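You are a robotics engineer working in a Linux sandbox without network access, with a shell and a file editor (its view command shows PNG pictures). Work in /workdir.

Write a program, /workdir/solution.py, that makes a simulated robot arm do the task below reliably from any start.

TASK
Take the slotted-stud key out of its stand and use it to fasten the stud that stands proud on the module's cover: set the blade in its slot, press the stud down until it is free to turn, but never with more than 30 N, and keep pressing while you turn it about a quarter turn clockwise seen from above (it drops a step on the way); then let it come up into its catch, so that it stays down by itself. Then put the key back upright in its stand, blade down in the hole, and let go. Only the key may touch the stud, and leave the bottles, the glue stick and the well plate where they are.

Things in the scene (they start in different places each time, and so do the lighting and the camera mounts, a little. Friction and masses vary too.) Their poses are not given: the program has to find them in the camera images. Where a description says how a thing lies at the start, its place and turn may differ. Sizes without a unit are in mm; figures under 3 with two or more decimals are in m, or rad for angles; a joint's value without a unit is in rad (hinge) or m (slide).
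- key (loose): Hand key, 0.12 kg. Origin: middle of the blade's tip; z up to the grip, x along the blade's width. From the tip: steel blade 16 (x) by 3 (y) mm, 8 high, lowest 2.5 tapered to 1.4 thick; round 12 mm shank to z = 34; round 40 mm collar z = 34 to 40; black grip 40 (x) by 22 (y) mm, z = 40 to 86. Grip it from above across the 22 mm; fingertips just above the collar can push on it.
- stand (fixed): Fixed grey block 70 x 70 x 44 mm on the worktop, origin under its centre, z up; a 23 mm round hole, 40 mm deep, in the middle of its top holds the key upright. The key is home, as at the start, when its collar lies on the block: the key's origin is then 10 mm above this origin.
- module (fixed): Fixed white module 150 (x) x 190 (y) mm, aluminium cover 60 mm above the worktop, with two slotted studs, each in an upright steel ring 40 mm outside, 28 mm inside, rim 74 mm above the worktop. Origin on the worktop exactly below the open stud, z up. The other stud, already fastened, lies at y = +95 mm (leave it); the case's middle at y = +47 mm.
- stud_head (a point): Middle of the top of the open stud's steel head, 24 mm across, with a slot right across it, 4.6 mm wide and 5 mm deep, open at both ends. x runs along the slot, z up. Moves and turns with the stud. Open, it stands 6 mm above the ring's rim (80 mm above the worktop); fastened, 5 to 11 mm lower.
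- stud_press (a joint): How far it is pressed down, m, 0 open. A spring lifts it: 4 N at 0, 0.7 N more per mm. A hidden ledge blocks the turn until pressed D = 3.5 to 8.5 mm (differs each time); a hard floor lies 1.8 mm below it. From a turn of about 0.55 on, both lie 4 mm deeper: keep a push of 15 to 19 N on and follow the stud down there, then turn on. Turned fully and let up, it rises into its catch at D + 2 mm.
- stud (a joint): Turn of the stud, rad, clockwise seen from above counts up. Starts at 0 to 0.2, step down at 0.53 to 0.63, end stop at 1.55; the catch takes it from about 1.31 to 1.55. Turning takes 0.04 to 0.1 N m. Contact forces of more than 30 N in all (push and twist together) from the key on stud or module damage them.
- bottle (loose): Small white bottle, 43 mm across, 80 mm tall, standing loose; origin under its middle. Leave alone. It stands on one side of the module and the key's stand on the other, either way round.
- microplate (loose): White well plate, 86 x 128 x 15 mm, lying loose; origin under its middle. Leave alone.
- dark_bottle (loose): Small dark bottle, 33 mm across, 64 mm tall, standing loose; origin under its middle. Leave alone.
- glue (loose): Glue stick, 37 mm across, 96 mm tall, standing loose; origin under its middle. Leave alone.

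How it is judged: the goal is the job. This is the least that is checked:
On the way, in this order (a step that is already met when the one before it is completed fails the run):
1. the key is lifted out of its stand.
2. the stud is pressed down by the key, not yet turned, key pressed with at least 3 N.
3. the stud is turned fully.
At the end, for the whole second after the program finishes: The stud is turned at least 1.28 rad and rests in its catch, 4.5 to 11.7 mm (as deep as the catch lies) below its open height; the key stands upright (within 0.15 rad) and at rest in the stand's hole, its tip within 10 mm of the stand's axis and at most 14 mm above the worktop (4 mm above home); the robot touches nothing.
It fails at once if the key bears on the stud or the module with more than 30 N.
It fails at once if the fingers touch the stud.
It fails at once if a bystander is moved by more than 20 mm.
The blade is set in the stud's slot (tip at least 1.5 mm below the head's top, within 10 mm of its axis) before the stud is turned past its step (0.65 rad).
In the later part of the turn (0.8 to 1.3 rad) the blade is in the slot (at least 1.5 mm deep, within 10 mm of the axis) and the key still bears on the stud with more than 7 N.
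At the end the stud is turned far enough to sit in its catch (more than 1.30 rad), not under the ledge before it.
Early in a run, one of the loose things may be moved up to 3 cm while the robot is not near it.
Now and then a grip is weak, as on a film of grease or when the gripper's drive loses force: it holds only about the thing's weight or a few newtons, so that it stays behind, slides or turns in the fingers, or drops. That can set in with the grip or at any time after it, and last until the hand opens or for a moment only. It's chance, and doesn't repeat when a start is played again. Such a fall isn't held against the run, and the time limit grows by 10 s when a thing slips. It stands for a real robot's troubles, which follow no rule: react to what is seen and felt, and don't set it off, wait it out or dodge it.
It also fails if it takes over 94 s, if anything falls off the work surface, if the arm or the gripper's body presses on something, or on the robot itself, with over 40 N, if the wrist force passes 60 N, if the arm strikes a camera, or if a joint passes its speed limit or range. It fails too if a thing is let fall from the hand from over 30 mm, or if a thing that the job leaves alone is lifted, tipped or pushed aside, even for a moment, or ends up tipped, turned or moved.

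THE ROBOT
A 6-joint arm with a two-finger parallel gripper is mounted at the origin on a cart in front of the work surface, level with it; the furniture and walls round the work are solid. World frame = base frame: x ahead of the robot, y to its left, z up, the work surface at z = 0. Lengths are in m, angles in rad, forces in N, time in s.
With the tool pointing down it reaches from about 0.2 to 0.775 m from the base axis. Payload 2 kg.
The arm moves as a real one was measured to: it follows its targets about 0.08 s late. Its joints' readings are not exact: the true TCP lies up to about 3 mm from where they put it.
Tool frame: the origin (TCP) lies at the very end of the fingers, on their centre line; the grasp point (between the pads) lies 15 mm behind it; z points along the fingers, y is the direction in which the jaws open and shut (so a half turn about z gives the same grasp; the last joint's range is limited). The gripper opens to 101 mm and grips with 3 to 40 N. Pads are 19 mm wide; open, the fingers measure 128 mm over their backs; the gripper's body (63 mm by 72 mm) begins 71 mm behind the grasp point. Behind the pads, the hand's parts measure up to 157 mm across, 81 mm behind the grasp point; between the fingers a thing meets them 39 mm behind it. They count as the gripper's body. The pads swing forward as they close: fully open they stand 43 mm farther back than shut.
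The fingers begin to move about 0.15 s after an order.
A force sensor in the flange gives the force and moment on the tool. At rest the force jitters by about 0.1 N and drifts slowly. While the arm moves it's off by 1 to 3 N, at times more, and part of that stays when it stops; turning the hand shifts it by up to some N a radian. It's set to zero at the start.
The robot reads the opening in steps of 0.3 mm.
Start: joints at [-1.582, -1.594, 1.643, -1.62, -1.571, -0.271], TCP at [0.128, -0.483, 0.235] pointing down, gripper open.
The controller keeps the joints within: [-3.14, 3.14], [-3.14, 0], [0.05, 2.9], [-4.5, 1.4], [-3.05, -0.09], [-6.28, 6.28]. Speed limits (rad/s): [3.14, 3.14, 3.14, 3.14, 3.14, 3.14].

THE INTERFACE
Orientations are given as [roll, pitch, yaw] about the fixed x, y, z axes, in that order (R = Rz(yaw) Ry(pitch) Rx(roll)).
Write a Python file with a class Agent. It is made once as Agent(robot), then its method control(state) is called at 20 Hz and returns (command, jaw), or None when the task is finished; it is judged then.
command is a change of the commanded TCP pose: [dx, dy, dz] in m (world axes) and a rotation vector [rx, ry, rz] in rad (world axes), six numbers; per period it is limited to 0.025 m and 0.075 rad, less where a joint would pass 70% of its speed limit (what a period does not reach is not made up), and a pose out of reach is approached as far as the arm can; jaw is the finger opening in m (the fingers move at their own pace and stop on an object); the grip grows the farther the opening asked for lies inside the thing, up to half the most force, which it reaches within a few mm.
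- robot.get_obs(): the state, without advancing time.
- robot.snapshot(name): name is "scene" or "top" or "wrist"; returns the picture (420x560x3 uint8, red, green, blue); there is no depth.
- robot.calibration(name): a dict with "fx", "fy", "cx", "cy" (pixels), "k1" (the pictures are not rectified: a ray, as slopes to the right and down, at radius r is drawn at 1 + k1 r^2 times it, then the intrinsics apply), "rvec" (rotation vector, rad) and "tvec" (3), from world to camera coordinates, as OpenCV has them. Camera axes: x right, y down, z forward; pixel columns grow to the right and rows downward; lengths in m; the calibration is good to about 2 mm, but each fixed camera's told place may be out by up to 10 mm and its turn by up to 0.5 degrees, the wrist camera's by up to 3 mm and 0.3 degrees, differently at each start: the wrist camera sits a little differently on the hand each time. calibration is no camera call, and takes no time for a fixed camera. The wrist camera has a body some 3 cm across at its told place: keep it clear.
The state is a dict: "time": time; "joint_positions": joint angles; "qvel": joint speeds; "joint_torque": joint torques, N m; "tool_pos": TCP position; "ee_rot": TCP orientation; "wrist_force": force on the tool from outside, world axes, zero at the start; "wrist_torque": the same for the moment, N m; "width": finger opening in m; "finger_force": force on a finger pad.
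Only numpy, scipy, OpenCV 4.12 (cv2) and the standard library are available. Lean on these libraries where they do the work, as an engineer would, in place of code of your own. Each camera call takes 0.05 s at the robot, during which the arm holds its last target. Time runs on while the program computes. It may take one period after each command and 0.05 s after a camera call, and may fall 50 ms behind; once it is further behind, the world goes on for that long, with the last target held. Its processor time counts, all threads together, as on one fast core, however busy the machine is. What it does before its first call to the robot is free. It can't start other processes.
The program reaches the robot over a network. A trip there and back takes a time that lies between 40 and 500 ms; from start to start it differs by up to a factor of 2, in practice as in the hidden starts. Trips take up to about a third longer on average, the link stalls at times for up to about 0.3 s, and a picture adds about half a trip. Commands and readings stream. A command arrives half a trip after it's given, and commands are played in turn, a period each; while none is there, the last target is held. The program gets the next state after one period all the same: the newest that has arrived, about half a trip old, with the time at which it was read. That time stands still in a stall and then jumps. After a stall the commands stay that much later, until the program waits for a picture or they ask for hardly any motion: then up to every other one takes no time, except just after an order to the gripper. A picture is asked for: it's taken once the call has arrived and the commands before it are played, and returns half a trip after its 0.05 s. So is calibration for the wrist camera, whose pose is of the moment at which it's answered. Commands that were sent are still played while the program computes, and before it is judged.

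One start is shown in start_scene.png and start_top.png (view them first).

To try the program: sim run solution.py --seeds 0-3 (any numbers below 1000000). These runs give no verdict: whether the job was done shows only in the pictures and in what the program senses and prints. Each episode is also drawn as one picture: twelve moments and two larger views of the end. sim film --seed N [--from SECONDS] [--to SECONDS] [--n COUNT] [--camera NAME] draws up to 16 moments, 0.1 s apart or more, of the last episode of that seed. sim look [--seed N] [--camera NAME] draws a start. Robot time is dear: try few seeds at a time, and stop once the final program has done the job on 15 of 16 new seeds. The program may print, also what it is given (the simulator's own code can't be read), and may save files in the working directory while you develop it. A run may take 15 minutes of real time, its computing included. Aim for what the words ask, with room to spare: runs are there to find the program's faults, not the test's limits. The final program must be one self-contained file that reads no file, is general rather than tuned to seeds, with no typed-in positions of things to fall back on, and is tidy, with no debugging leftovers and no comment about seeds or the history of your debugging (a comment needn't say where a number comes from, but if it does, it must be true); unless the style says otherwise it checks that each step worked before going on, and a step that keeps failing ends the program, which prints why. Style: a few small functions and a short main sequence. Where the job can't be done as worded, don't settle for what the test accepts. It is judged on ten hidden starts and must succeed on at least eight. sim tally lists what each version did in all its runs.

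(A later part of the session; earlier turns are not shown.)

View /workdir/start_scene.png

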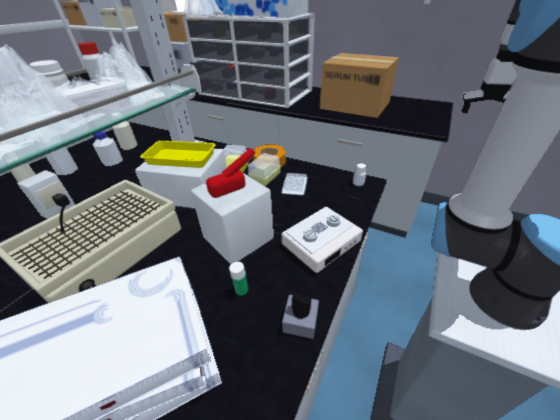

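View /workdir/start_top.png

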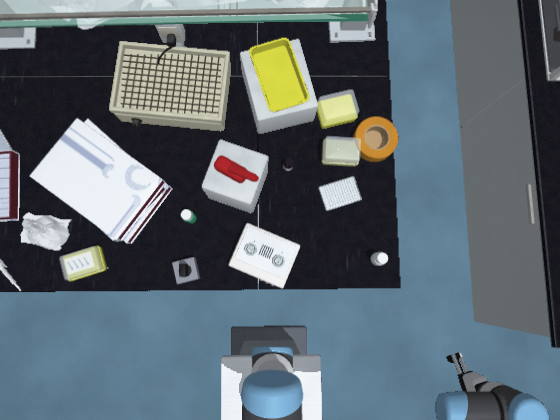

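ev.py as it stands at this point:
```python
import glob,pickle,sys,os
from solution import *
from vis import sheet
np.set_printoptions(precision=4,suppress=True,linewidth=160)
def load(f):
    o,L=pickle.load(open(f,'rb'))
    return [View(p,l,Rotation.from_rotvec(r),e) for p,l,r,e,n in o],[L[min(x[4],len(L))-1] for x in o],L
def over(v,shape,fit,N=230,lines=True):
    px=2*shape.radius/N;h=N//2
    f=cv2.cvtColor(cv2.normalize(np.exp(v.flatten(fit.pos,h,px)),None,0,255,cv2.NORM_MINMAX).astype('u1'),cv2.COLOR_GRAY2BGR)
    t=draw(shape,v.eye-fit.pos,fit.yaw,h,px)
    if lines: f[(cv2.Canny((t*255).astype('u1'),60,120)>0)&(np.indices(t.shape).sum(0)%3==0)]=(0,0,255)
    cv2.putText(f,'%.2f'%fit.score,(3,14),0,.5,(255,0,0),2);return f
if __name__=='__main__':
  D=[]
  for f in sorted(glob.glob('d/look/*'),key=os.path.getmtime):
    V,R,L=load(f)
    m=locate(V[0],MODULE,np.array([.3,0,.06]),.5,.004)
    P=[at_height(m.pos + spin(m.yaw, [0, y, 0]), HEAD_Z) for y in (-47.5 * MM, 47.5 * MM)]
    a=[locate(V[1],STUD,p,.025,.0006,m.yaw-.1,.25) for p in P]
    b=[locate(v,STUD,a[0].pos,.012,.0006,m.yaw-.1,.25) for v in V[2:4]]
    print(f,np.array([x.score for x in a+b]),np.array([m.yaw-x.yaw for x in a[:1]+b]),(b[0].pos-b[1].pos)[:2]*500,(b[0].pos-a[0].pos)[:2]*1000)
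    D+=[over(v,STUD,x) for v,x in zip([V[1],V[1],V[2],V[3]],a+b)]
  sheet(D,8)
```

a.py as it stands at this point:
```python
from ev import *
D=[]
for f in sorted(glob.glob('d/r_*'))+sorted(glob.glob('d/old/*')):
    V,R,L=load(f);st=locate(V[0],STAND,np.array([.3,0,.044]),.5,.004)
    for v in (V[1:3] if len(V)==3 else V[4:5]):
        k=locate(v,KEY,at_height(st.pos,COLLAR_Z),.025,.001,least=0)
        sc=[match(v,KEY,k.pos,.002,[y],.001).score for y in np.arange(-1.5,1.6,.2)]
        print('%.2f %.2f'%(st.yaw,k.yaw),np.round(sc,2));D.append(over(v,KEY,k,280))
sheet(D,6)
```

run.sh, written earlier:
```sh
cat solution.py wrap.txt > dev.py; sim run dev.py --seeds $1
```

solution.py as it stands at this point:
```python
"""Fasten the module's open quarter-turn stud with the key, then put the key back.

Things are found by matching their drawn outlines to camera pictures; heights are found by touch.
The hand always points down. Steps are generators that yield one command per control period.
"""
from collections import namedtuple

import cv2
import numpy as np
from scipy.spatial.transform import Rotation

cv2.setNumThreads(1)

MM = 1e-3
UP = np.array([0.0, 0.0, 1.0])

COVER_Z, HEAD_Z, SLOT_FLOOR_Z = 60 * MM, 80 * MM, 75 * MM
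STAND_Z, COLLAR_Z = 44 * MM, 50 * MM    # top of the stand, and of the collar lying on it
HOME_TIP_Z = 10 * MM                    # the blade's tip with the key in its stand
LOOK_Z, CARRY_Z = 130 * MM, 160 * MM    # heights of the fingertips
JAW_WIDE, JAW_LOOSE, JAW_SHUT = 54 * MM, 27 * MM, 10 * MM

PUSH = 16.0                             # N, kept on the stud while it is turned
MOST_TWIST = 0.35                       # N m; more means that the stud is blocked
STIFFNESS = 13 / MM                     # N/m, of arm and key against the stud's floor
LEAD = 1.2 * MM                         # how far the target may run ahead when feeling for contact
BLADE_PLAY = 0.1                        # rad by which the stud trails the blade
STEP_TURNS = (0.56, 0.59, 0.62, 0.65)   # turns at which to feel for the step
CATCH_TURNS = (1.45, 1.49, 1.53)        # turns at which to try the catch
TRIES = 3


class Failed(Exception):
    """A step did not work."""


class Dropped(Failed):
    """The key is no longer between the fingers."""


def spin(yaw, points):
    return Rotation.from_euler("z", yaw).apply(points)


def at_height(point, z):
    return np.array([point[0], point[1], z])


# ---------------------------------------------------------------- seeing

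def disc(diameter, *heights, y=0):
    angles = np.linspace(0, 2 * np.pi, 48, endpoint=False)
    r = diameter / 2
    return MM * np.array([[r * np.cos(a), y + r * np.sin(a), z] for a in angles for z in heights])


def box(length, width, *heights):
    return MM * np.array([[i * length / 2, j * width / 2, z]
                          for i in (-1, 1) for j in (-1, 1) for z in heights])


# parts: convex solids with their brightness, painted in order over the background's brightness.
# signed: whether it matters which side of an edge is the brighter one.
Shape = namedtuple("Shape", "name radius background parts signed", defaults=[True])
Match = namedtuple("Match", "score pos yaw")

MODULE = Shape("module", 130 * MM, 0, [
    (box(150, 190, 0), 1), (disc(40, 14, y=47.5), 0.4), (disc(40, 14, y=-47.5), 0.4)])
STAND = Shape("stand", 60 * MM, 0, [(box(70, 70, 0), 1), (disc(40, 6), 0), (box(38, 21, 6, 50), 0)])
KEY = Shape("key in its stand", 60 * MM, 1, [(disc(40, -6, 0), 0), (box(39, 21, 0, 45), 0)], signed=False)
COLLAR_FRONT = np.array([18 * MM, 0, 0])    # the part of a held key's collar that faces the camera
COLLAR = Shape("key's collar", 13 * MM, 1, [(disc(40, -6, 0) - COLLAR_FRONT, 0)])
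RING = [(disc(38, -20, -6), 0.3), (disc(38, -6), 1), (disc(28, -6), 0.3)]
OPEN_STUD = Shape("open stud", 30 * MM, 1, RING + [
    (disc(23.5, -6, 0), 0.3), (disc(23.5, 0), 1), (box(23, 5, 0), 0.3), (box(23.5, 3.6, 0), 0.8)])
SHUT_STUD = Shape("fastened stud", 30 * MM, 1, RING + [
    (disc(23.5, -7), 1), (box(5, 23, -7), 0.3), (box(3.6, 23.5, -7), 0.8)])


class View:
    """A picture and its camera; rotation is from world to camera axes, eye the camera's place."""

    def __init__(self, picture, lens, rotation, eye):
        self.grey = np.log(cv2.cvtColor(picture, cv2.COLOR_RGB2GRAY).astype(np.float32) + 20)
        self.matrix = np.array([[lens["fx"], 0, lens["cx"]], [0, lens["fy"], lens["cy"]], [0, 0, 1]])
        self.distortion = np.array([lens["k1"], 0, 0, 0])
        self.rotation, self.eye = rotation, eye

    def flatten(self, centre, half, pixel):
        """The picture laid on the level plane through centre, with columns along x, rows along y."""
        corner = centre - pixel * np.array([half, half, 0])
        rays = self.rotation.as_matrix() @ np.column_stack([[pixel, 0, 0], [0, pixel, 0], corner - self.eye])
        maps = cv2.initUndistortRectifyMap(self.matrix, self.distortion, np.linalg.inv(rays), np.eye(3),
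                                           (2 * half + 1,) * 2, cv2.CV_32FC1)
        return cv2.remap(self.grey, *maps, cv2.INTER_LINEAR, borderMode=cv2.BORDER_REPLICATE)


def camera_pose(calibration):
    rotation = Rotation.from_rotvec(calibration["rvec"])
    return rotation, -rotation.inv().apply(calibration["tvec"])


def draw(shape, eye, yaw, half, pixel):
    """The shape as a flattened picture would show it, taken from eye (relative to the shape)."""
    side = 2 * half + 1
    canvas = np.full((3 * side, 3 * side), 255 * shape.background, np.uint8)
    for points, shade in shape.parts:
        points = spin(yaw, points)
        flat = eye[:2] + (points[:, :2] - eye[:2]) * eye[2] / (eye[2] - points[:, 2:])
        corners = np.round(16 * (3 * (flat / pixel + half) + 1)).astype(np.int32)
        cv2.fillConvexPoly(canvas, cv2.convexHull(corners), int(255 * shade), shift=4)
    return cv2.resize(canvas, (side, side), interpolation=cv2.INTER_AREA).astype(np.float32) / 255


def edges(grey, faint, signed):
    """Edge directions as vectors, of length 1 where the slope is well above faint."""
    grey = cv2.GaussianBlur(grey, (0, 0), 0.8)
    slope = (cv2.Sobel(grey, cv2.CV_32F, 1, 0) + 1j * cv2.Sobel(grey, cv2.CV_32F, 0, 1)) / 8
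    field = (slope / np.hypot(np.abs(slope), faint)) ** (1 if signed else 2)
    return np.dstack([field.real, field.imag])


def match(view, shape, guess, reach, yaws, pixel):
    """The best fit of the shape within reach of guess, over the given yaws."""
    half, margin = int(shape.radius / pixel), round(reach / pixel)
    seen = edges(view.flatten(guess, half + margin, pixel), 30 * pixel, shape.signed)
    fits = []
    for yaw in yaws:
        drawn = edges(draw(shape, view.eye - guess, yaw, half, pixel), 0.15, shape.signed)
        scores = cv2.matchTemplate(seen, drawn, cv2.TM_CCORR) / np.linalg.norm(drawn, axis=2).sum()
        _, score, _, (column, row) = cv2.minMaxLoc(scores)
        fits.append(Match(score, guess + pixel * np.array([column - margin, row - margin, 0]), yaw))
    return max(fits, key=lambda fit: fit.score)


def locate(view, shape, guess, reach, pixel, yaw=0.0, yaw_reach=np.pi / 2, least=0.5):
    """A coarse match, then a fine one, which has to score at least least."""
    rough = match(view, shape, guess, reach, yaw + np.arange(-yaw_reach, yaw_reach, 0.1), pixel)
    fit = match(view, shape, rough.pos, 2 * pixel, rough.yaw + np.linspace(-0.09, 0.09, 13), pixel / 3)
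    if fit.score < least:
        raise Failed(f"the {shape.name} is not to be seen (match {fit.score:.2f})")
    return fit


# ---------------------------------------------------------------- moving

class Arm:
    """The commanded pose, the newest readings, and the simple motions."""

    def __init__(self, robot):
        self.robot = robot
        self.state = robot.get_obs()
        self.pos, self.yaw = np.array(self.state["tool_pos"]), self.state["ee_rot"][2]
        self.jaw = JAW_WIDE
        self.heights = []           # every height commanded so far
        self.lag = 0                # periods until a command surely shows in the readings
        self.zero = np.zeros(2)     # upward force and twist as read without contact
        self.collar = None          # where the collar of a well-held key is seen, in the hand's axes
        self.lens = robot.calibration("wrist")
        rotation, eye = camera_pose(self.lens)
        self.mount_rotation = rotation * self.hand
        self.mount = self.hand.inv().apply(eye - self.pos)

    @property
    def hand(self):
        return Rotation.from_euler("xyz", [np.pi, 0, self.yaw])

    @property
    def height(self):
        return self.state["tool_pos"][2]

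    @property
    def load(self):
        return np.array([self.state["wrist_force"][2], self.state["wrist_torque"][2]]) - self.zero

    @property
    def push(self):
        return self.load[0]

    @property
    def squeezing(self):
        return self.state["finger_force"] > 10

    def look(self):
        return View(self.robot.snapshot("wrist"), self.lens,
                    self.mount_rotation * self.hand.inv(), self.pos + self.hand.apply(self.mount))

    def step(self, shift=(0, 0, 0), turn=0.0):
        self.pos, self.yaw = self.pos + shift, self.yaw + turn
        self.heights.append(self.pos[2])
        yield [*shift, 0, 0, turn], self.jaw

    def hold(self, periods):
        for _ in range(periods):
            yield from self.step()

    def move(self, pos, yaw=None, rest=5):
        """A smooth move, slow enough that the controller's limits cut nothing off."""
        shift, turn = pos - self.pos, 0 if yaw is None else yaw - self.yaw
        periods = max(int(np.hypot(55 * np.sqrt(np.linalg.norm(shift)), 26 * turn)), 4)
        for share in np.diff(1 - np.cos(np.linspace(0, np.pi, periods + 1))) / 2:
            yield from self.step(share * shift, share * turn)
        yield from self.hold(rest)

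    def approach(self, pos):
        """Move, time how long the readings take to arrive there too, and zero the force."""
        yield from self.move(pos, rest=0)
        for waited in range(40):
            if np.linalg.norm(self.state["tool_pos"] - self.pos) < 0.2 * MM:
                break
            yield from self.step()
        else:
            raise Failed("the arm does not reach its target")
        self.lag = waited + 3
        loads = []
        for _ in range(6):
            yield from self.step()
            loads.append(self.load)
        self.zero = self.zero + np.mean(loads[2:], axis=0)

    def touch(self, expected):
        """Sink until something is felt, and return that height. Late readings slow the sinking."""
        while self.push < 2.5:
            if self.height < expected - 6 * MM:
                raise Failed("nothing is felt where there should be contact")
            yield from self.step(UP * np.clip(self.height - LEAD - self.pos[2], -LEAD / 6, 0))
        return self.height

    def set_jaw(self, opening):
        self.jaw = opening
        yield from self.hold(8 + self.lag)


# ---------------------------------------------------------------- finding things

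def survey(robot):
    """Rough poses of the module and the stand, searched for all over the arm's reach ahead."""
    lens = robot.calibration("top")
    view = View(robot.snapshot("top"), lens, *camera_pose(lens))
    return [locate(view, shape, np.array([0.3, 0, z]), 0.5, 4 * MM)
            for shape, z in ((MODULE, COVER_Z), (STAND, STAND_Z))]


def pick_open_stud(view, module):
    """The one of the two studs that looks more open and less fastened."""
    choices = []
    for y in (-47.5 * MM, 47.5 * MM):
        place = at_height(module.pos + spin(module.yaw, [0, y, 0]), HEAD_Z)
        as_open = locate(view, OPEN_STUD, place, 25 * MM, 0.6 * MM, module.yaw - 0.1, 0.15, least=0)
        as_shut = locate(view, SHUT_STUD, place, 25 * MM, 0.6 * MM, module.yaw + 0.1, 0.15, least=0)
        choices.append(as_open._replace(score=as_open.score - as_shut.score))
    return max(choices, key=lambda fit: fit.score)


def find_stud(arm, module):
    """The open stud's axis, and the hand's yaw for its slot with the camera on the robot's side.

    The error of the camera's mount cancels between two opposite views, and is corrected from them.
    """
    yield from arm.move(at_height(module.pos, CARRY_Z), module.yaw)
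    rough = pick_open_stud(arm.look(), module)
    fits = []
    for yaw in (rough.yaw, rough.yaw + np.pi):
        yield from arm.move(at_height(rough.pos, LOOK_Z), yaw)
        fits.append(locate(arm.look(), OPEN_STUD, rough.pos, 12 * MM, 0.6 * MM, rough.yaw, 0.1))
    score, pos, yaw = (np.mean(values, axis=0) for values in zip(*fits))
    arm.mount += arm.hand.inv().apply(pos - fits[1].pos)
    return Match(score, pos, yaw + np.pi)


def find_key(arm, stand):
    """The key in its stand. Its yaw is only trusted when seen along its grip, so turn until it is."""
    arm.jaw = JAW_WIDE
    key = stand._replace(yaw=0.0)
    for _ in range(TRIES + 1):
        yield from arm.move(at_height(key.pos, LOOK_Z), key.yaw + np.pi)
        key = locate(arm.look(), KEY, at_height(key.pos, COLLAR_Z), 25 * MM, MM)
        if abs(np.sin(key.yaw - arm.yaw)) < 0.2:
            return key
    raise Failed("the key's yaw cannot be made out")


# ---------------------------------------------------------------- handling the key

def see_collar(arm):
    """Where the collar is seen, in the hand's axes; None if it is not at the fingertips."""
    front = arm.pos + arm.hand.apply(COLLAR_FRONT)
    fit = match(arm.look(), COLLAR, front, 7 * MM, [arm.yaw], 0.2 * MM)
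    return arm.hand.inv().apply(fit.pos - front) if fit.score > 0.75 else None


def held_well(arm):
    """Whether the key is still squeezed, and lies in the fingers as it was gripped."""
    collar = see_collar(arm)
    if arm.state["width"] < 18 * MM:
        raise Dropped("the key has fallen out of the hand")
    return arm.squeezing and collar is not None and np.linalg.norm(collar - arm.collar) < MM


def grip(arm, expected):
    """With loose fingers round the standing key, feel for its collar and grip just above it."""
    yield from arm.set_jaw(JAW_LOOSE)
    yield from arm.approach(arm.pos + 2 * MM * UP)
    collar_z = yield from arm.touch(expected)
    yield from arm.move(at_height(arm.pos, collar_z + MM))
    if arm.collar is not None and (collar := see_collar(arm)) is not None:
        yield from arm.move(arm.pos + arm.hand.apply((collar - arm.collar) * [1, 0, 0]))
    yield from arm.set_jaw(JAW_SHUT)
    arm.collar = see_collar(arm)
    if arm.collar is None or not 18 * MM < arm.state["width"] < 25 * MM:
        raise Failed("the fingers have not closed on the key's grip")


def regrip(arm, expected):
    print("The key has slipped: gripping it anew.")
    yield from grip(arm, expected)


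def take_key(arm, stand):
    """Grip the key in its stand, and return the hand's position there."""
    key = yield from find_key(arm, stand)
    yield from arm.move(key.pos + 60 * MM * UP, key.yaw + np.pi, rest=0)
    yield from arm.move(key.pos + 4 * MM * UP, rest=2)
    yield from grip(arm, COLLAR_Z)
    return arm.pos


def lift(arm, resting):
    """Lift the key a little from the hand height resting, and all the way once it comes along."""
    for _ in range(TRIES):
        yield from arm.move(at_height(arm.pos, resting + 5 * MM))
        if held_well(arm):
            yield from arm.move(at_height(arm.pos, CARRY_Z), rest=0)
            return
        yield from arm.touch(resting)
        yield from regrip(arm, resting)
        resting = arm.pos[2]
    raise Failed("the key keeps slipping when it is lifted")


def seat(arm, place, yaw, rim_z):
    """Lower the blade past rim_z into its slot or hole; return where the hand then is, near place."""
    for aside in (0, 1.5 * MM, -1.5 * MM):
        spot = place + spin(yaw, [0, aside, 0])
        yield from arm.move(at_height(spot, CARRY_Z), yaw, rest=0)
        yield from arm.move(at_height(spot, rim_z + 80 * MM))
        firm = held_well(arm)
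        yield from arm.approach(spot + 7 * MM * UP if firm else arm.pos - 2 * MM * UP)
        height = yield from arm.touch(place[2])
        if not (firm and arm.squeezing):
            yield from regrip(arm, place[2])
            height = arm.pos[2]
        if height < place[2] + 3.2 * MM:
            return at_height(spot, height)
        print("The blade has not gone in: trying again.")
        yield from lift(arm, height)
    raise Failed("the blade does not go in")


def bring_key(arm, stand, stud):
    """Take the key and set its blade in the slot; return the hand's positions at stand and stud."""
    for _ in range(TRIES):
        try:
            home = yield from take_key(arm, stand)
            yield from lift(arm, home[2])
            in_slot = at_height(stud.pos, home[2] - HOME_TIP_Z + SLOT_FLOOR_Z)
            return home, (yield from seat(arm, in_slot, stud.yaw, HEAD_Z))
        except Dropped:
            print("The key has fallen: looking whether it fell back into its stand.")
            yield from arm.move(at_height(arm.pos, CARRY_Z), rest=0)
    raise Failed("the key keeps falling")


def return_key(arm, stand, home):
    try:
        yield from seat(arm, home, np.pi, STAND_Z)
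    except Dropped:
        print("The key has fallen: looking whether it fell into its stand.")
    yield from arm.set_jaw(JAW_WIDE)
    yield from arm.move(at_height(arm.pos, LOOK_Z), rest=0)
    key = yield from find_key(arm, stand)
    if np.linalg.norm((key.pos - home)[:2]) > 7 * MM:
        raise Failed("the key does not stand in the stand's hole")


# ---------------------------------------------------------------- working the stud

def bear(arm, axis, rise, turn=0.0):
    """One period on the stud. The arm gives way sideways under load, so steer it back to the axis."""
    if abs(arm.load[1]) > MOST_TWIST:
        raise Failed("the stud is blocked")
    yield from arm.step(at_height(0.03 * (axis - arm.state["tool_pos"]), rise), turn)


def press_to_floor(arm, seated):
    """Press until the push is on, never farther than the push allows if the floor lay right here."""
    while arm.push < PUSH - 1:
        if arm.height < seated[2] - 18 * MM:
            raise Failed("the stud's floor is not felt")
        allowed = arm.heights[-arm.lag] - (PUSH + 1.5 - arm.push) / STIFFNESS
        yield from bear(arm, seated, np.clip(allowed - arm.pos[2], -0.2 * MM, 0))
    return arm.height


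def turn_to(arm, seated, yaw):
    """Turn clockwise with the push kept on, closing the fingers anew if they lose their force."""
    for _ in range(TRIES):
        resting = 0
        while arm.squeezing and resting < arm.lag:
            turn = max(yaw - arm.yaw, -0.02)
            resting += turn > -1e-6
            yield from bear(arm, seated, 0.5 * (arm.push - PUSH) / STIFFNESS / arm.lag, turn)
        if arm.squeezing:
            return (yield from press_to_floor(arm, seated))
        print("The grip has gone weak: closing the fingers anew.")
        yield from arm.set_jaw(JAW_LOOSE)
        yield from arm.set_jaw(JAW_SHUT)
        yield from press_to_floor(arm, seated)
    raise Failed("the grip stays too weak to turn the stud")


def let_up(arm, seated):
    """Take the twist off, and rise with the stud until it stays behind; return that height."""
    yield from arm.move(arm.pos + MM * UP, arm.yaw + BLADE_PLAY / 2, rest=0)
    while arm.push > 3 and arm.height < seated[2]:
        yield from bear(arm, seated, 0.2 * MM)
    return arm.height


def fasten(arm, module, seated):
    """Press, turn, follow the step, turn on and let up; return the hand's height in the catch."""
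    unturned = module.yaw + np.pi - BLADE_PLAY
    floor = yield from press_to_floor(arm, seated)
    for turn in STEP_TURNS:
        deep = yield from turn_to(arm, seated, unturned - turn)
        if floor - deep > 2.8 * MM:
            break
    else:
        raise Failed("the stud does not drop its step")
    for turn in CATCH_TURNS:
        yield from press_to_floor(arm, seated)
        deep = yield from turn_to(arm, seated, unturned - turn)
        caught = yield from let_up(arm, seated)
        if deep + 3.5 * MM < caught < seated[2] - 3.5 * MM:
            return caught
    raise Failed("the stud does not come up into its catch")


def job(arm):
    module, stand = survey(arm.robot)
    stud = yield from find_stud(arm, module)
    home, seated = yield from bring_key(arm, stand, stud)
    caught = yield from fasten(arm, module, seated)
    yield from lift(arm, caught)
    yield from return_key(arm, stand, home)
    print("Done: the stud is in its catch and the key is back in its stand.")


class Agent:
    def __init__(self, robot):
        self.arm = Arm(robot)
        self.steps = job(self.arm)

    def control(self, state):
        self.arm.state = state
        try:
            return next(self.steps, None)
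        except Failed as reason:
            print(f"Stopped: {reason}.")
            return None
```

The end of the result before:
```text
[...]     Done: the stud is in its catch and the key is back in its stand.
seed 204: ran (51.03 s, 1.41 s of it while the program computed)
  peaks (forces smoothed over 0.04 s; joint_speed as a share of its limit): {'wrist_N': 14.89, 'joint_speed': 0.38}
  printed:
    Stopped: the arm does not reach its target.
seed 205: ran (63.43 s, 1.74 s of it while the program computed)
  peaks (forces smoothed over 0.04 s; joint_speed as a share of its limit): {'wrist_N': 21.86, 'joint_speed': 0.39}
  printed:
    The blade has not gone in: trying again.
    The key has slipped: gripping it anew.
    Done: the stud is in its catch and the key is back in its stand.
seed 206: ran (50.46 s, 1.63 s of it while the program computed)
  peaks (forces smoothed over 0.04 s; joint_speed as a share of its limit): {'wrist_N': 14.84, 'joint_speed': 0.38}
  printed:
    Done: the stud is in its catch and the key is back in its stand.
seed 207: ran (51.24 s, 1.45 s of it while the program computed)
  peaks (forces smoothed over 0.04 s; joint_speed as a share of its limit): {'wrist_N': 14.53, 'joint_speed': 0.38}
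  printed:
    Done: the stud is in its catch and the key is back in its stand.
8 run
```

```bash
cd /workdir; ls -t pics | head -9; sim film --seed 204 --from 43 --to 51 --n 16 --camera wrist; sim film --seed 205 --from 20 --to 62 --n 16 --camera wrist; cp pics/film_*_204.png f204.png;  cp pics/part_*_204.png p204.png; cp pics/part_*_205.png p205.png
```

View /workdir/f204.png

View /workdir/p204.png

View /workdir/p205.png

```text
film_54_207.png
film_54_206.png
film_54_205.png
film_54_204.png
film_54_203.png
film_54_202.png
film_54_201.png
film_54_200.png
film_46_106.png
picture: /workdir/pics/part_2_204.png
picture: /workdir/pics/part_3_205.png
```

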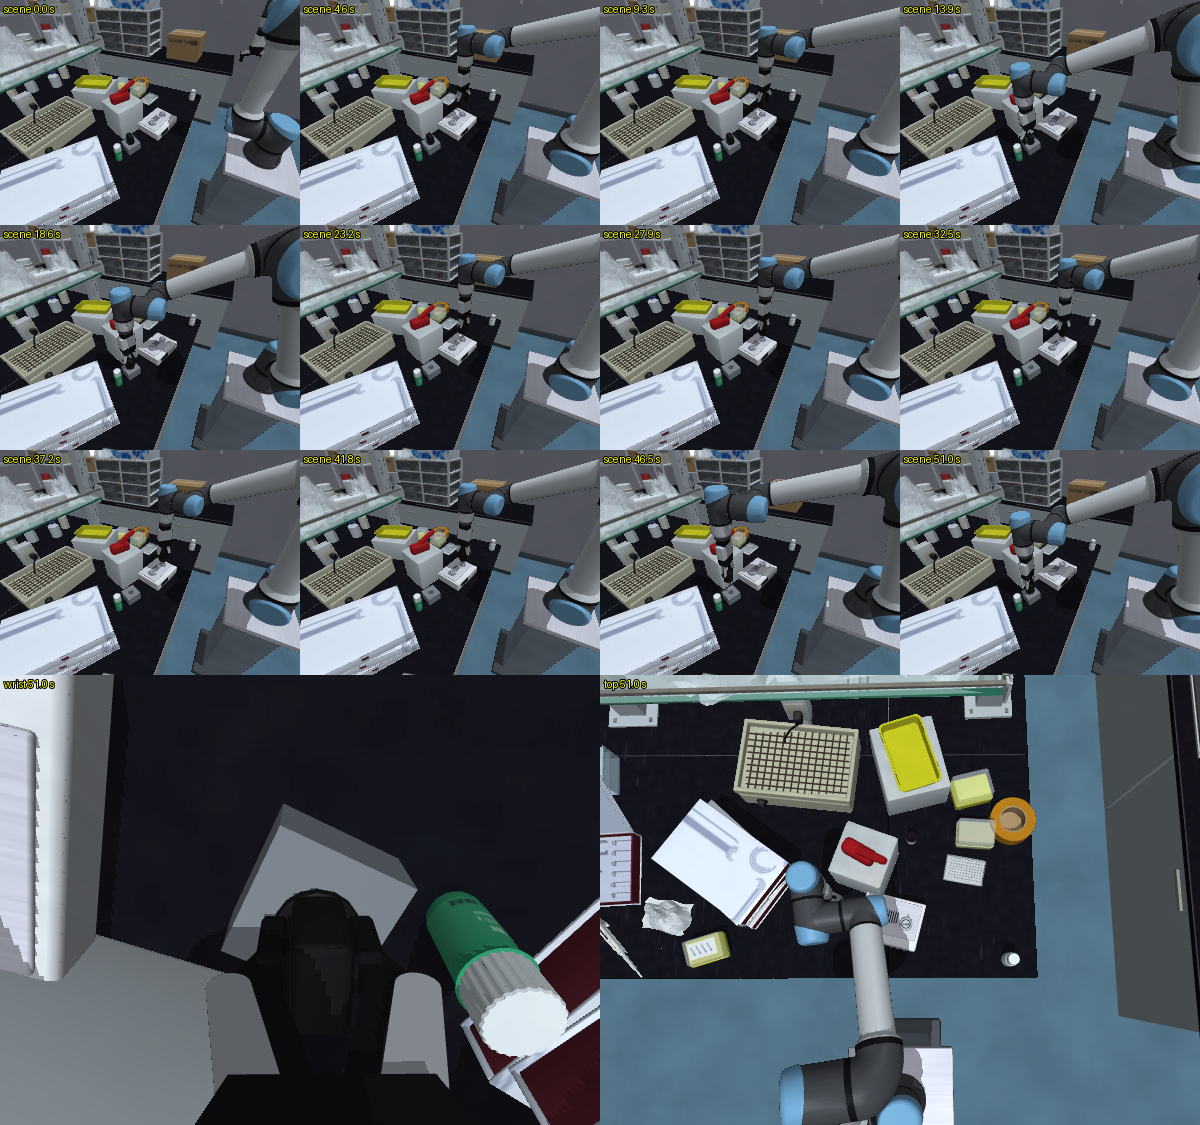

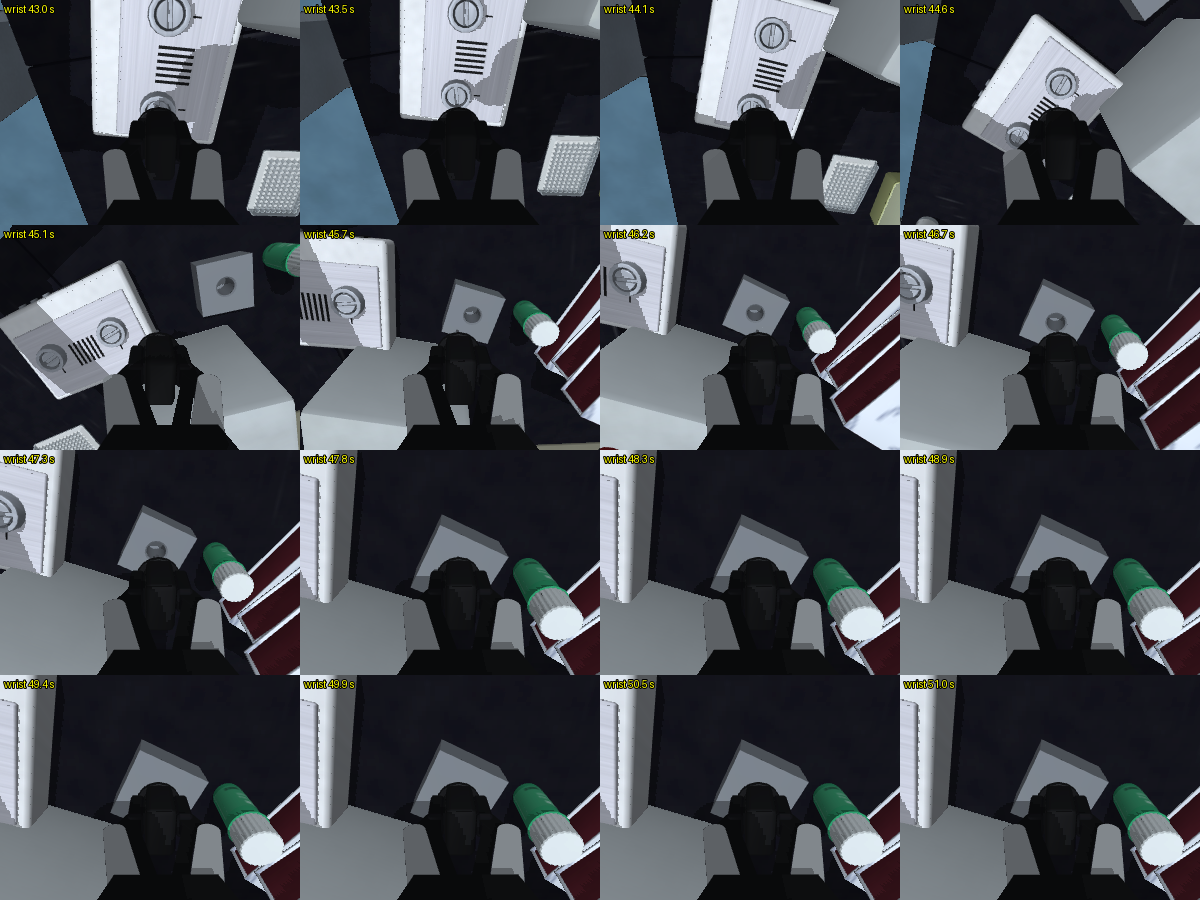

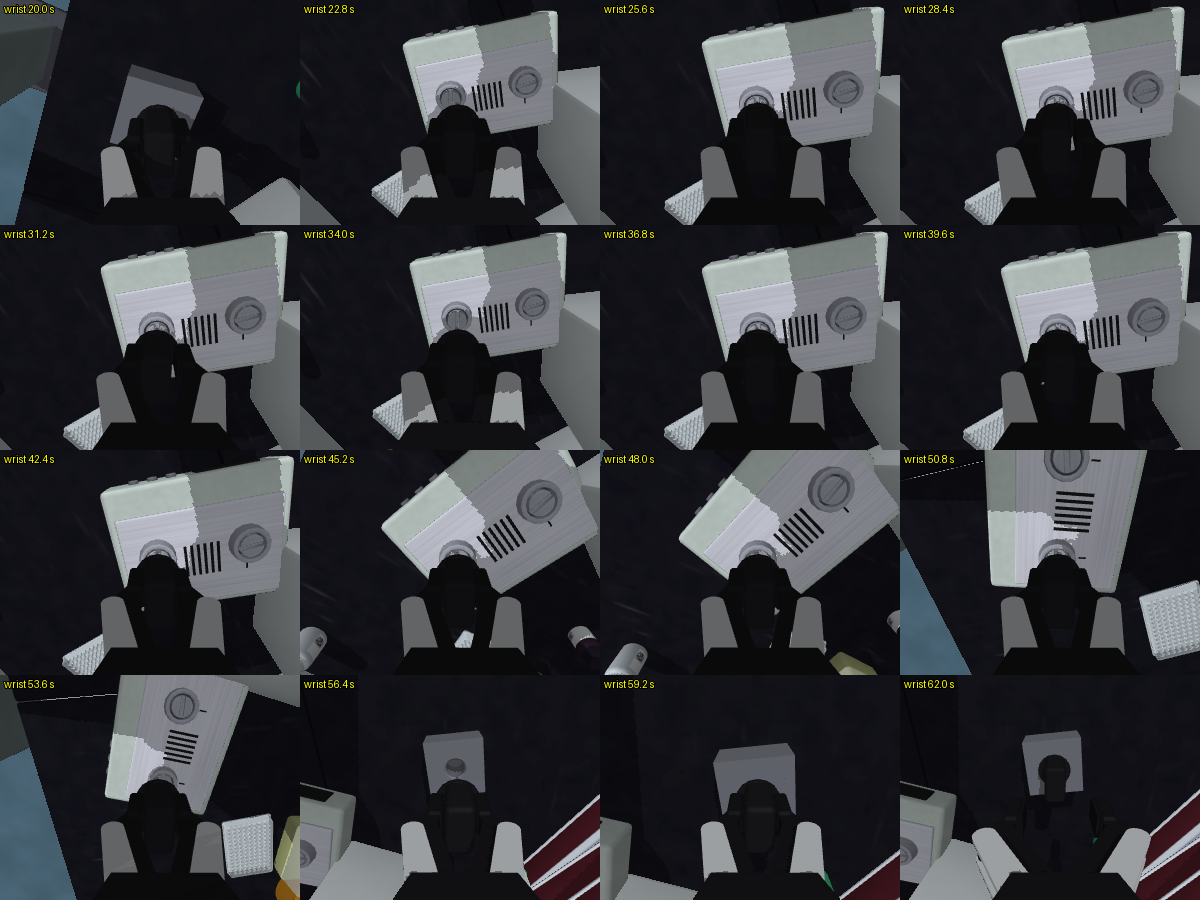

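```bash
cd /workdir; rm d/r_*; sh run.sh 204,205 | grep -v drawn; cat > a.py <<'E'
from ev import *
for f in sorted(glob.glob('d/r_*')):
    V,R,L=load(f);print(f)
    for v,r in zip(V[1:],R[1:]): print('%.1f'%r[0],r[1:5],((r[5:8]-r[1:4])*1e3).round(2),r[9:12].round(1),r[15:17])
    for r in L[-70::6]: print('  %.1f'%r[0],r[1:5],((r[5:8]-r[1:4])*1e3).round(2),r[9:12].round(1))
E
python a.py
```

```text
seed 204: ran (51.48 s, 1.49 s of it while the program computed)
  peaks (forces smoothed over 0.04 s; joint_speed as a share of its limit): {'wrist_N': 14.75, 'joint_speed': 0.38}
  printed:
    d/r_22241130.pkl
    Stopped: the arm does not reach its target.
seed 205: ran (53.43 s, 1.67 s of it while the program computed)
  peaks (forces smoothed over 0.04 s; joint_speed as a share of its limit): {'wrist_N': 14.81, 'joint_speed': 0.38}
  printed:
    d/r_22241074.pkl
    Done: the stud is in its catch and the key is back in its stand.
2 run
d/r_22241074.pkl
3.5 [ 0.572  -0.0227  0.16   -0.2858] [-1.75 -1.72  0.28] [0.2 1.2 0.5] [0.054 0.   ]
5.1 [ 0.5626 -0.0706  0.13   -0.4808] [-0.01 -0.03 -0.02] [0.2 1.1 0.6] [0.054 0.   ]
9.6 [ 0.5626 -0.0706  0.13    2.6608] [-0. -0. -0.] [-2.   0.5  0.1] [0.054 0.   ]
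11.7 [0.4747 0.2307 0.13   3.1416] [-0.02  0.03 -0.  ] [-1.6 -0.9  0.1] [0.054 0.   ]
13.8 [0.476  0.2297 0.13   1.8958] [-0.  0. -0.] [-2.1  0.5  0.2] [0.054 0.   ]
19.4 [0.476  0.2293 0.0496 1.9708] [0.04 0.01 0.08] [-2.3  0.1  1.8] [ 0.0216 18.6387]
19.9 [0.476  0.2293 0.0546 1.9708] [-0.08 -0.02 -0.09] [-2.1  0.8 -1. ] [ 0.0216 18.2428]
23.1 [ 0.5597 -0.0706  0.16    2.6758] [-0.09  0.   -0.15] [-1.3  0.9 -1. ] [ 0.0216 18.2503]
42.1 [ 0.5591 -0.0704  0.1117  1.3558] [-0.05  0.02 -0.1 ] [-1.9  1.3 -1.5] [ 0.0216 18.2769]
46.4 [0.476  0.2293 0.124  3.1416] [-0.13 -0.02 -0.16] [-1.  -0.7 -1.1] [ 0.0216 18.2839]
51.8 [0.4747 0.2307 0.13   3.1416] [-0.01  0.01  0.01] [-1.4 -0.8  0.3] [0.054 0.   ]
  48.3 [0.476  0.2293 0.0548 3.1416] [-0.11 -0.02  0.39] [-1.4 -0.4 -0.4]
  48.6 [0.476  0.2293 0.0536 3.1416] [-0.11 -0.02  0.35] [-1.5 -0.5 -0.6]
  48.9 [0.476  0.2293 0.0524 3.1416] [-0.11 -0.01  0.39] [-1.5 -0.4 -0.5]
  49.2 [0.476  0.2293 0.0512 3.1416] [-0.11 -0.02  0.38] [-1.5 -0.2 -0.7]
  49.5 [0.476  0.2293 0.05   3.1416] [-0.11 -0.02  0.35] [-0.9 -0.6 -0.3]
  49.8 [0.476  0.2293 0.0492 3.1416] [-0.06  0.    0.41] [-7.4 -1.9 11.6]
  50.1 [0.476  0.2293 0.0492 3.1416] [-0.01  0.    0.01] [-1.5 -0.5  1.1]
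  50.4 [0.476  0.2293 0.0492 3.1416] [-0.01  0.   -0.  ] [-1.4 -0.4  1.1]
  50.8 [0.476  0.2293 0.0569 3.1416] [-0.14 -0.03 -6.9 ] [-1.6 -0.7 -0.2]
  51.0 [0.476  0.2293 0.1021 3.1416] [ -0.05  -0.01 -19.53] [-1.9 -0.9 -0.2]
  51.4 [0.476  0.2293 0.13   3.1416] [ 0.21  0.06 -5.13] [-1.4 -0.1  0.9]
  51.6 [0.4747 0.2307 0.13   3.1416] [ 0.12 -0.12  0.02] [-1.6 -0.4 -0. ]
d/r_22241130.pkl
3.5 [ 0.5413  0.0227  0.16   -0.2258] [-0.01  0.03 -0.03] [ 0.2 -0.9  0.2] [0.054 0.   ]
5.0 [ 0.5233 -0.017   0.13   -0.3358] [-0.02 -0.03 -0.01] [ 0.2 -0.1  0.5] [0.054 0.   ]
9.5 [ 0.5233 -0.017   0.13    2.8058] [-0. -0.  0.] [0.8 0.2 0.3] [0.054 0.   ]
11.3 [0.6067 0.22   0.13   3.1416] [-0.02  0.05 -0.05] [ 0.2 -0.2 -0.1] [0.054 0.   ]
12.5 [0.598  0.226  0.13   2.7008] [-0.01  0.01  0.  ] [ 0.9 -0.4  0.2] [0.054 0.   ]
18.0 [0.598  0.226  0.0502 2.7158] [0.12 0.06 0.17] [0.5 0.3 1.3] [ 0.0219 18.2492]
18.6 [0.598  0.226  0.0552 2.7158] [-0.08 -0.01 -0.12] [ 0.2 -0.4 -2. ] [ 0.0219 17.9972]
21.3 [ 0.5227 -0.018   0.16    2.8133] [-0.1   0.02 -0.14] [ 0.9  0.2 -1.3] [ 0.0219 18.0148]
43.2 [ 0.522  -0.0177  0.1095  1.4158] [-0.03  0.01 -0.18] [ 0.4 -0.4 -1.4] [ 0.0216 17.9333]
47.2 [0.598  0.226  0.124  3.1416] [-0.14 -0.02 -0.23] [ 0.2  0.1 -1. ] [ 0.0216 17.9725]
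  46.5 [0.598  0.226  0.16   3.1416] [-0.66 -1.72 -0.2 ] [-0.1  0.  -1.5]
  46.8 [0.598  0.226  0.1364 3.1416] [ 0.08  0.03 14.26] [ 0.4  0.2 -0. ]
  47.1 [0.598  0.226  0.124  3.1416] [-0.25 -0.04  0.64] [ 0.1  0.2 -2.3]
  47.6 [0.598  0.226  0.1167 3.1416] [-0.04 -0.01  6.7 ] [ 0.3  0.3 -0.1]
  47.9 [0.598  0.226  0.0761 3.1416] [ 0.02  0.01 19.35] [ 0.3  0.8 -1.3]
  48.2 [0.598  0.226  0.0572 3.1416] [-0.34 -0.06  2.49] [-0.   0.8 -1.9]
  48.5 [0.598  0.226  0.0572 3.1416] [-0.13 -0.02 -0.18] [ 0.1  0.7 -1. ]
  48.8 [0.598  0.226  0.0572 3.1416] [-0.13 -0.02 -0.16] [ 0.3  0.5 -1.3]
  49.1 [0.598  0.226  0.0572 3.1416] [-0.13 -0.02 -0.16] [ 0.1  0.5 -1.3]
  49.4 [0.598  0.226  0.0572 3.1416] [-0.13 -0.02 -0.16] [ 0.1  0.5 -1.2]
  49.7 [0.598  0.226  0.0572 3.1416] [-0.13 -0.02 -0.16] [ 0.3  1.  -1.4]
  50.0 [0.598  0.226  0.0572 3.1416] [-0.13 -0.02 -0.16] [ 0.   0.3 -1.4]
```

```bash
cd /workdir; python - <<'E'
s=open('solution.py').read()
def rep(a,b):
    global s
    assert a in s,a
    s=s.replace(a,b)
rep("self.pos) < 0.2 * MM:","self.pos) < 0.6 * MM:")
rep("waited + 3","waited + 4")
rep("JAW_WIDE, JAW_LOOSE, JAW_SHUT = 54 * MM, 27 * MM, 10 * MM","""JAW_WIDE, JAW_CLEAR = 54 * MM, 34 * MM  # out of the camera's way; clear of the key's grip
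JAW_LOOSE, JAW_SHUT = 27 * MM, 10 * MM  # over the collar but off the grip; gripping""")
rep('''    yield from arm.move(key.pos + 60''','''    arm.jaw = JAW_CLEAR
    yield from arm.move(key.pos + 60''')
rep("key.yaw + np.pi, rest=0)","key.yaw + np.pi)")
rep("arm.set_jaw(JAW_WIDE)","arm.set_jaw(JAW_CLEAR)")
rep('''"""A smooth move, slow enough that the controller's limits cut nothing off."""''','''"""A smooth move within the controller's speed limits, arched over what stands between."""''')
rep('''        for share in np.diff(1 - np.cos(np.linspace(0, np.pi, periods + 1))) / 2:
            yield from self.step(share * shift, share * turn)
''','''        done = (1 - np.cos(np.linspace(0, np.pi, periods + 1))) / 2
        arch = min(70 * MM, np.linalg.norm(shift[:2]) / 4) * np.sin(np.pi * done)
        for share, rise in zip(np.diff(done), np.diff(arch)):
            yield from self.step(share * shift + rise * UP, share * turn)
''')
open('solution.py','w').write(s)
E
sim run solution.py --seeds 204,300-306 | grep -v drawn
```

```text
seed 204: ran (51.86 s, 1.72 s of it while the program computed)
  peaks (forces smoothed over 0.04 s; joint_speed as a share of its limit): {'wrist_N': 14.7, 'joint_speed': 0.38}
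  printed:
    Done: the stud is in its catch and the key is back in its stand.
seed 300: ran (47.85 s, 1.48 s of it while the program computed)
  peaks (forces smoothed over 0.04 s; joint_speed as a share of its limit): {'wrist_N': 14.69, 'joint_speed': 0.41}
  printed:
    Done: the stud is in its catch and the key is back in its stand.
seed 301: ran (51.8 s, 1.48 s of it while the program computed)
  peaks (forces smoothed over 0.04 s; joint_speed as a share of its limit): {'wrist_N': 14.67, 'joint_speed': 0.38}
  printed:
    Done: the stud is in its catch and the key is back in its stand.
seed 302: ran (47.27 s, 1.72 s of it while the program computed)
  peaks (forces smoothed over 0.04 s; joint_speed as a share of its limit): {'wrist_N': 15.02, 'joint_speed': 0.39}
  printed:
    Done: the stud is in its catch and the key is back in its stand.
seed 303: ran (48.5 s, 1.68 s of it while the program computed)
  peaks (forces smoothed over 0.04 s; joint_speed as a share of its limit): {'wrist_N': 15.37, 'joint_speed': 0.38}
  printed:
    Done: the stud is in its catch and the key is back in its stand.
seed 304: ran (50.58 s, 1.72 s of it while the program computed)
  peaks (forces smoothed over 0.04 s; joint_speed as a share of its limit): {'wrist_N': 15.81, 'joint_speed': 0.44}
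  printed:
    Done: the stud is in its catch and the key is back in its stand.
seed 305: ran (48.29 s, 1.72 s of it while the program computed)
  peaks (forces smoothed over 0.04 s; joint_speed as a share of its limit): {'wrist_N': 15.13, 'joint_speed': 0.4}
  printed:
    Done: the stud is in its catch and the key is back in its stand.
seed 306: ran (47.68 s, 1.68 s of it while the program computed)
  peaks (forces smoothed over 0.04 s; joint_speed as a share of its limit): {'wrist_N': 15.29, 'joint_speed': 0.38}
  printed:
    Done: the stud is in its catch and the key is back in its stand.
8 run
```

```bash
cd /workdir; sim run solution.py --seeds 307-315 | grep -v drawn; python - <<'E'
import cv2,glob,numpy as np
r=[]
for s in range(300,316):
    im=cv2.imread(sorted(glob.glob(f'pics/film_*_{s}.png'))[-1])
    a=cv2.resize(im[735:995,170:430],(200,200));b=cv2.resize(im[800:1000,740:1060],(320,200))
    x=np.hstack([a,b]);cv2.putText(x,str(s),(3,15),0,.6,(0,255,255),2);r.append(x)
cv2.imwrite('m.png',np.vstack([np.hstack(r[i:i+4]) for i in range(0,16,4)]))
E
sim tally | tail -8
```

View /workdir/m.png

```text
seed 307: ran (51.28 s, 1.7 s of it while the program computed)
  peaks (forces smoothed over 0.04 s; joint_speed as a share of its limit): {'wrist_N': 14.91, 'joint_speed': 0.38}
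  printed:
    Done: the stud is in its catch and the key is back in its stand.
seed 308: ran (46.04 s, 1.48 s of it while the program computed)
  peaks (forces smoothed over 0.04 s; joint_speed as a share of its limit): {'wrist_N': 15.49, 'joint_speed': 0.41}
  printed:
    Done: the stud is in its catch and the key is back in its stand.
seed 309: ran (48.42 s, 1.72 s of it while the program computed)
  peaks (forces smoothed over 0.04 s; joint_speed as a share of its limit): {'wrist_N': 14.91, 'joint_speed': 0.38}
  printed:
    Done: the stud is in its catch and the key is back in its stand.
seed 310: ran (50.08 s, 1.64 s of it while the program computed)
  peaks (forces smoothed over 0.04 s; joint_speed as a share of its limit): {'wrist_N': 14.99, 'joint_speed': 0.39}
  printed:
    Done: the stud is in its catch and the key is back in its stand.
seed 311: ran (48.4 s, 1.71 s of it while the program computed)
  peaks (forces smoothed over 0.04 s; joint_speed as a share of its limit): {'wrist_N': 14.86, 'joint_speed': 0.38}
  printed:
    Done: the stud is in its catch and the key is back in its stand.
seed 312: ran (52.13 s, 1.48 s of it while the program computed)
  peaks (forces smoothed over 0.04 s; joint_speed as a share of its limit): {'wrist_N': 15.29, 'joint_speed': 0.38}
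  printed:
    Done: the stud is in its catch and the key is back in its stand.
seed 313: ran (49.1 s, 1.74 s of it while the program computed)
  peaks (forces smoothed over 0.04 s; joint_speed as a share of its limit): {'wrist_N': 14.69, 'joint_speed': 0.38}
  printed:
    Done: the stud is in its catch and the key is back in its stand.
seed 314: ran (48.89 s, 1.48 s of it while the program computed)
  peaks (forces smoothed over 0.04 s; joint_speed as a share of its limit): {'wrist_N': 15.16, 'joint_speed': 0.41}
  printed:
    Done: the stud is in its catch and the key is back in its stand.
seed 315: ran (48.53 s, 1.56 s of it while the program computed)
  peaks (forces smoothed over 0.04 s; joint_speed as a share of its limit): {'wrist_N': 15.07, 'joint_speed': 0.38}
  printed:
    Done: the stud is in its catch and the key is back in its stand.
9 run
version 12, t_air.py: 1 runs, on seeds 24; peak wrist force 16 N, highest fall 0 mm, largest shift of a thing to be left alone 0 mm
version 13, t_a.py: 1 runs, on seeds 25; peak wrist force 20 N, highest fall 29 mm, largest shift of a thing to be left alone 0 mm
version 14, t_b.py: 1 runs, on seeds 26; peak wrist force 8 N, highest fall 86 mm, largest shift of a thing to be left alone 0 mm
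version 15, solution.py: 8 runs, on seeds 100-107; peak wrist force 61 N, highest fall 0 mm, largest shift of a thing to be left alone 0 mm
version 16, probe.py: 2 runs, on seeds 102,106; peak wrist force 2 N, highest fall 0 mm, largest shift of a thing to be left alone 0 mm
version 17, dev.py: 4 runs, on seeds 102,106,204-205; peak wrist force 16 N, highest fall 0 mm, largest shift of a thing to be left alone 0 mm
version 18, solution.py: 8 runs, on seeds 200-207; peak wrist force 22 N, highest fall 0 mm, largest shift of a thing to be left alone 0 mm
version 19, solution.py as it stands: 17 runs, on seeds 204,300-315; peak wrist force 16 N, highest fall 0 mm, largest shift of a thing to be left alone 0 mm
```

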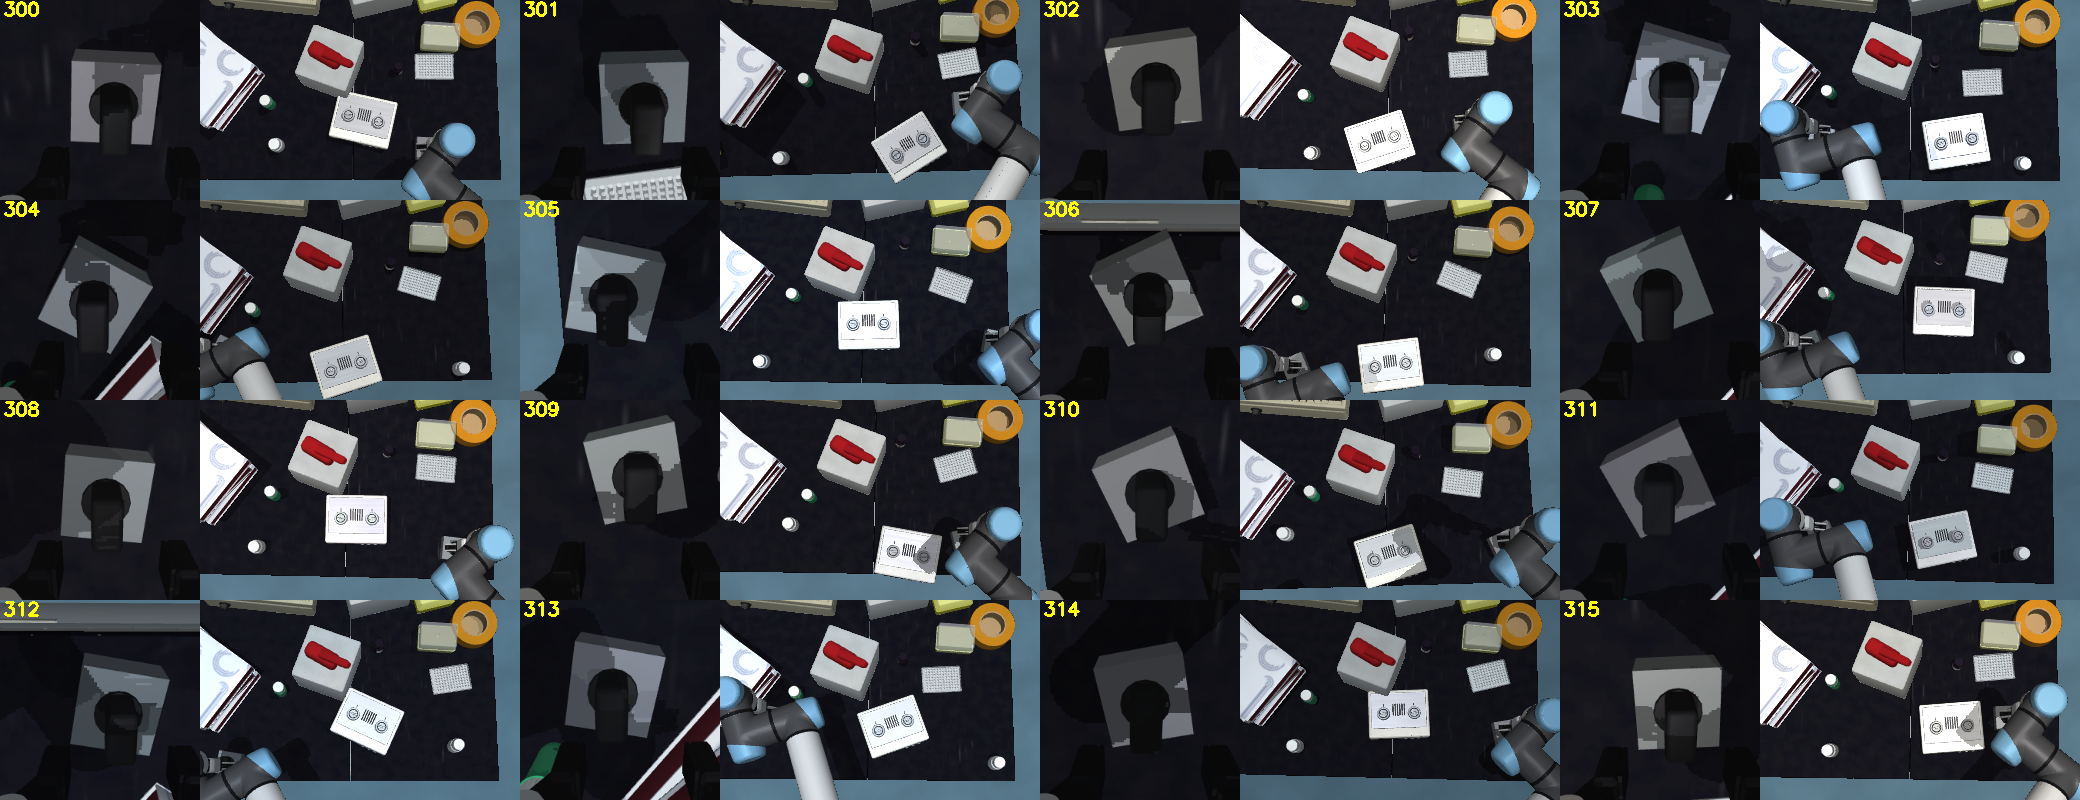

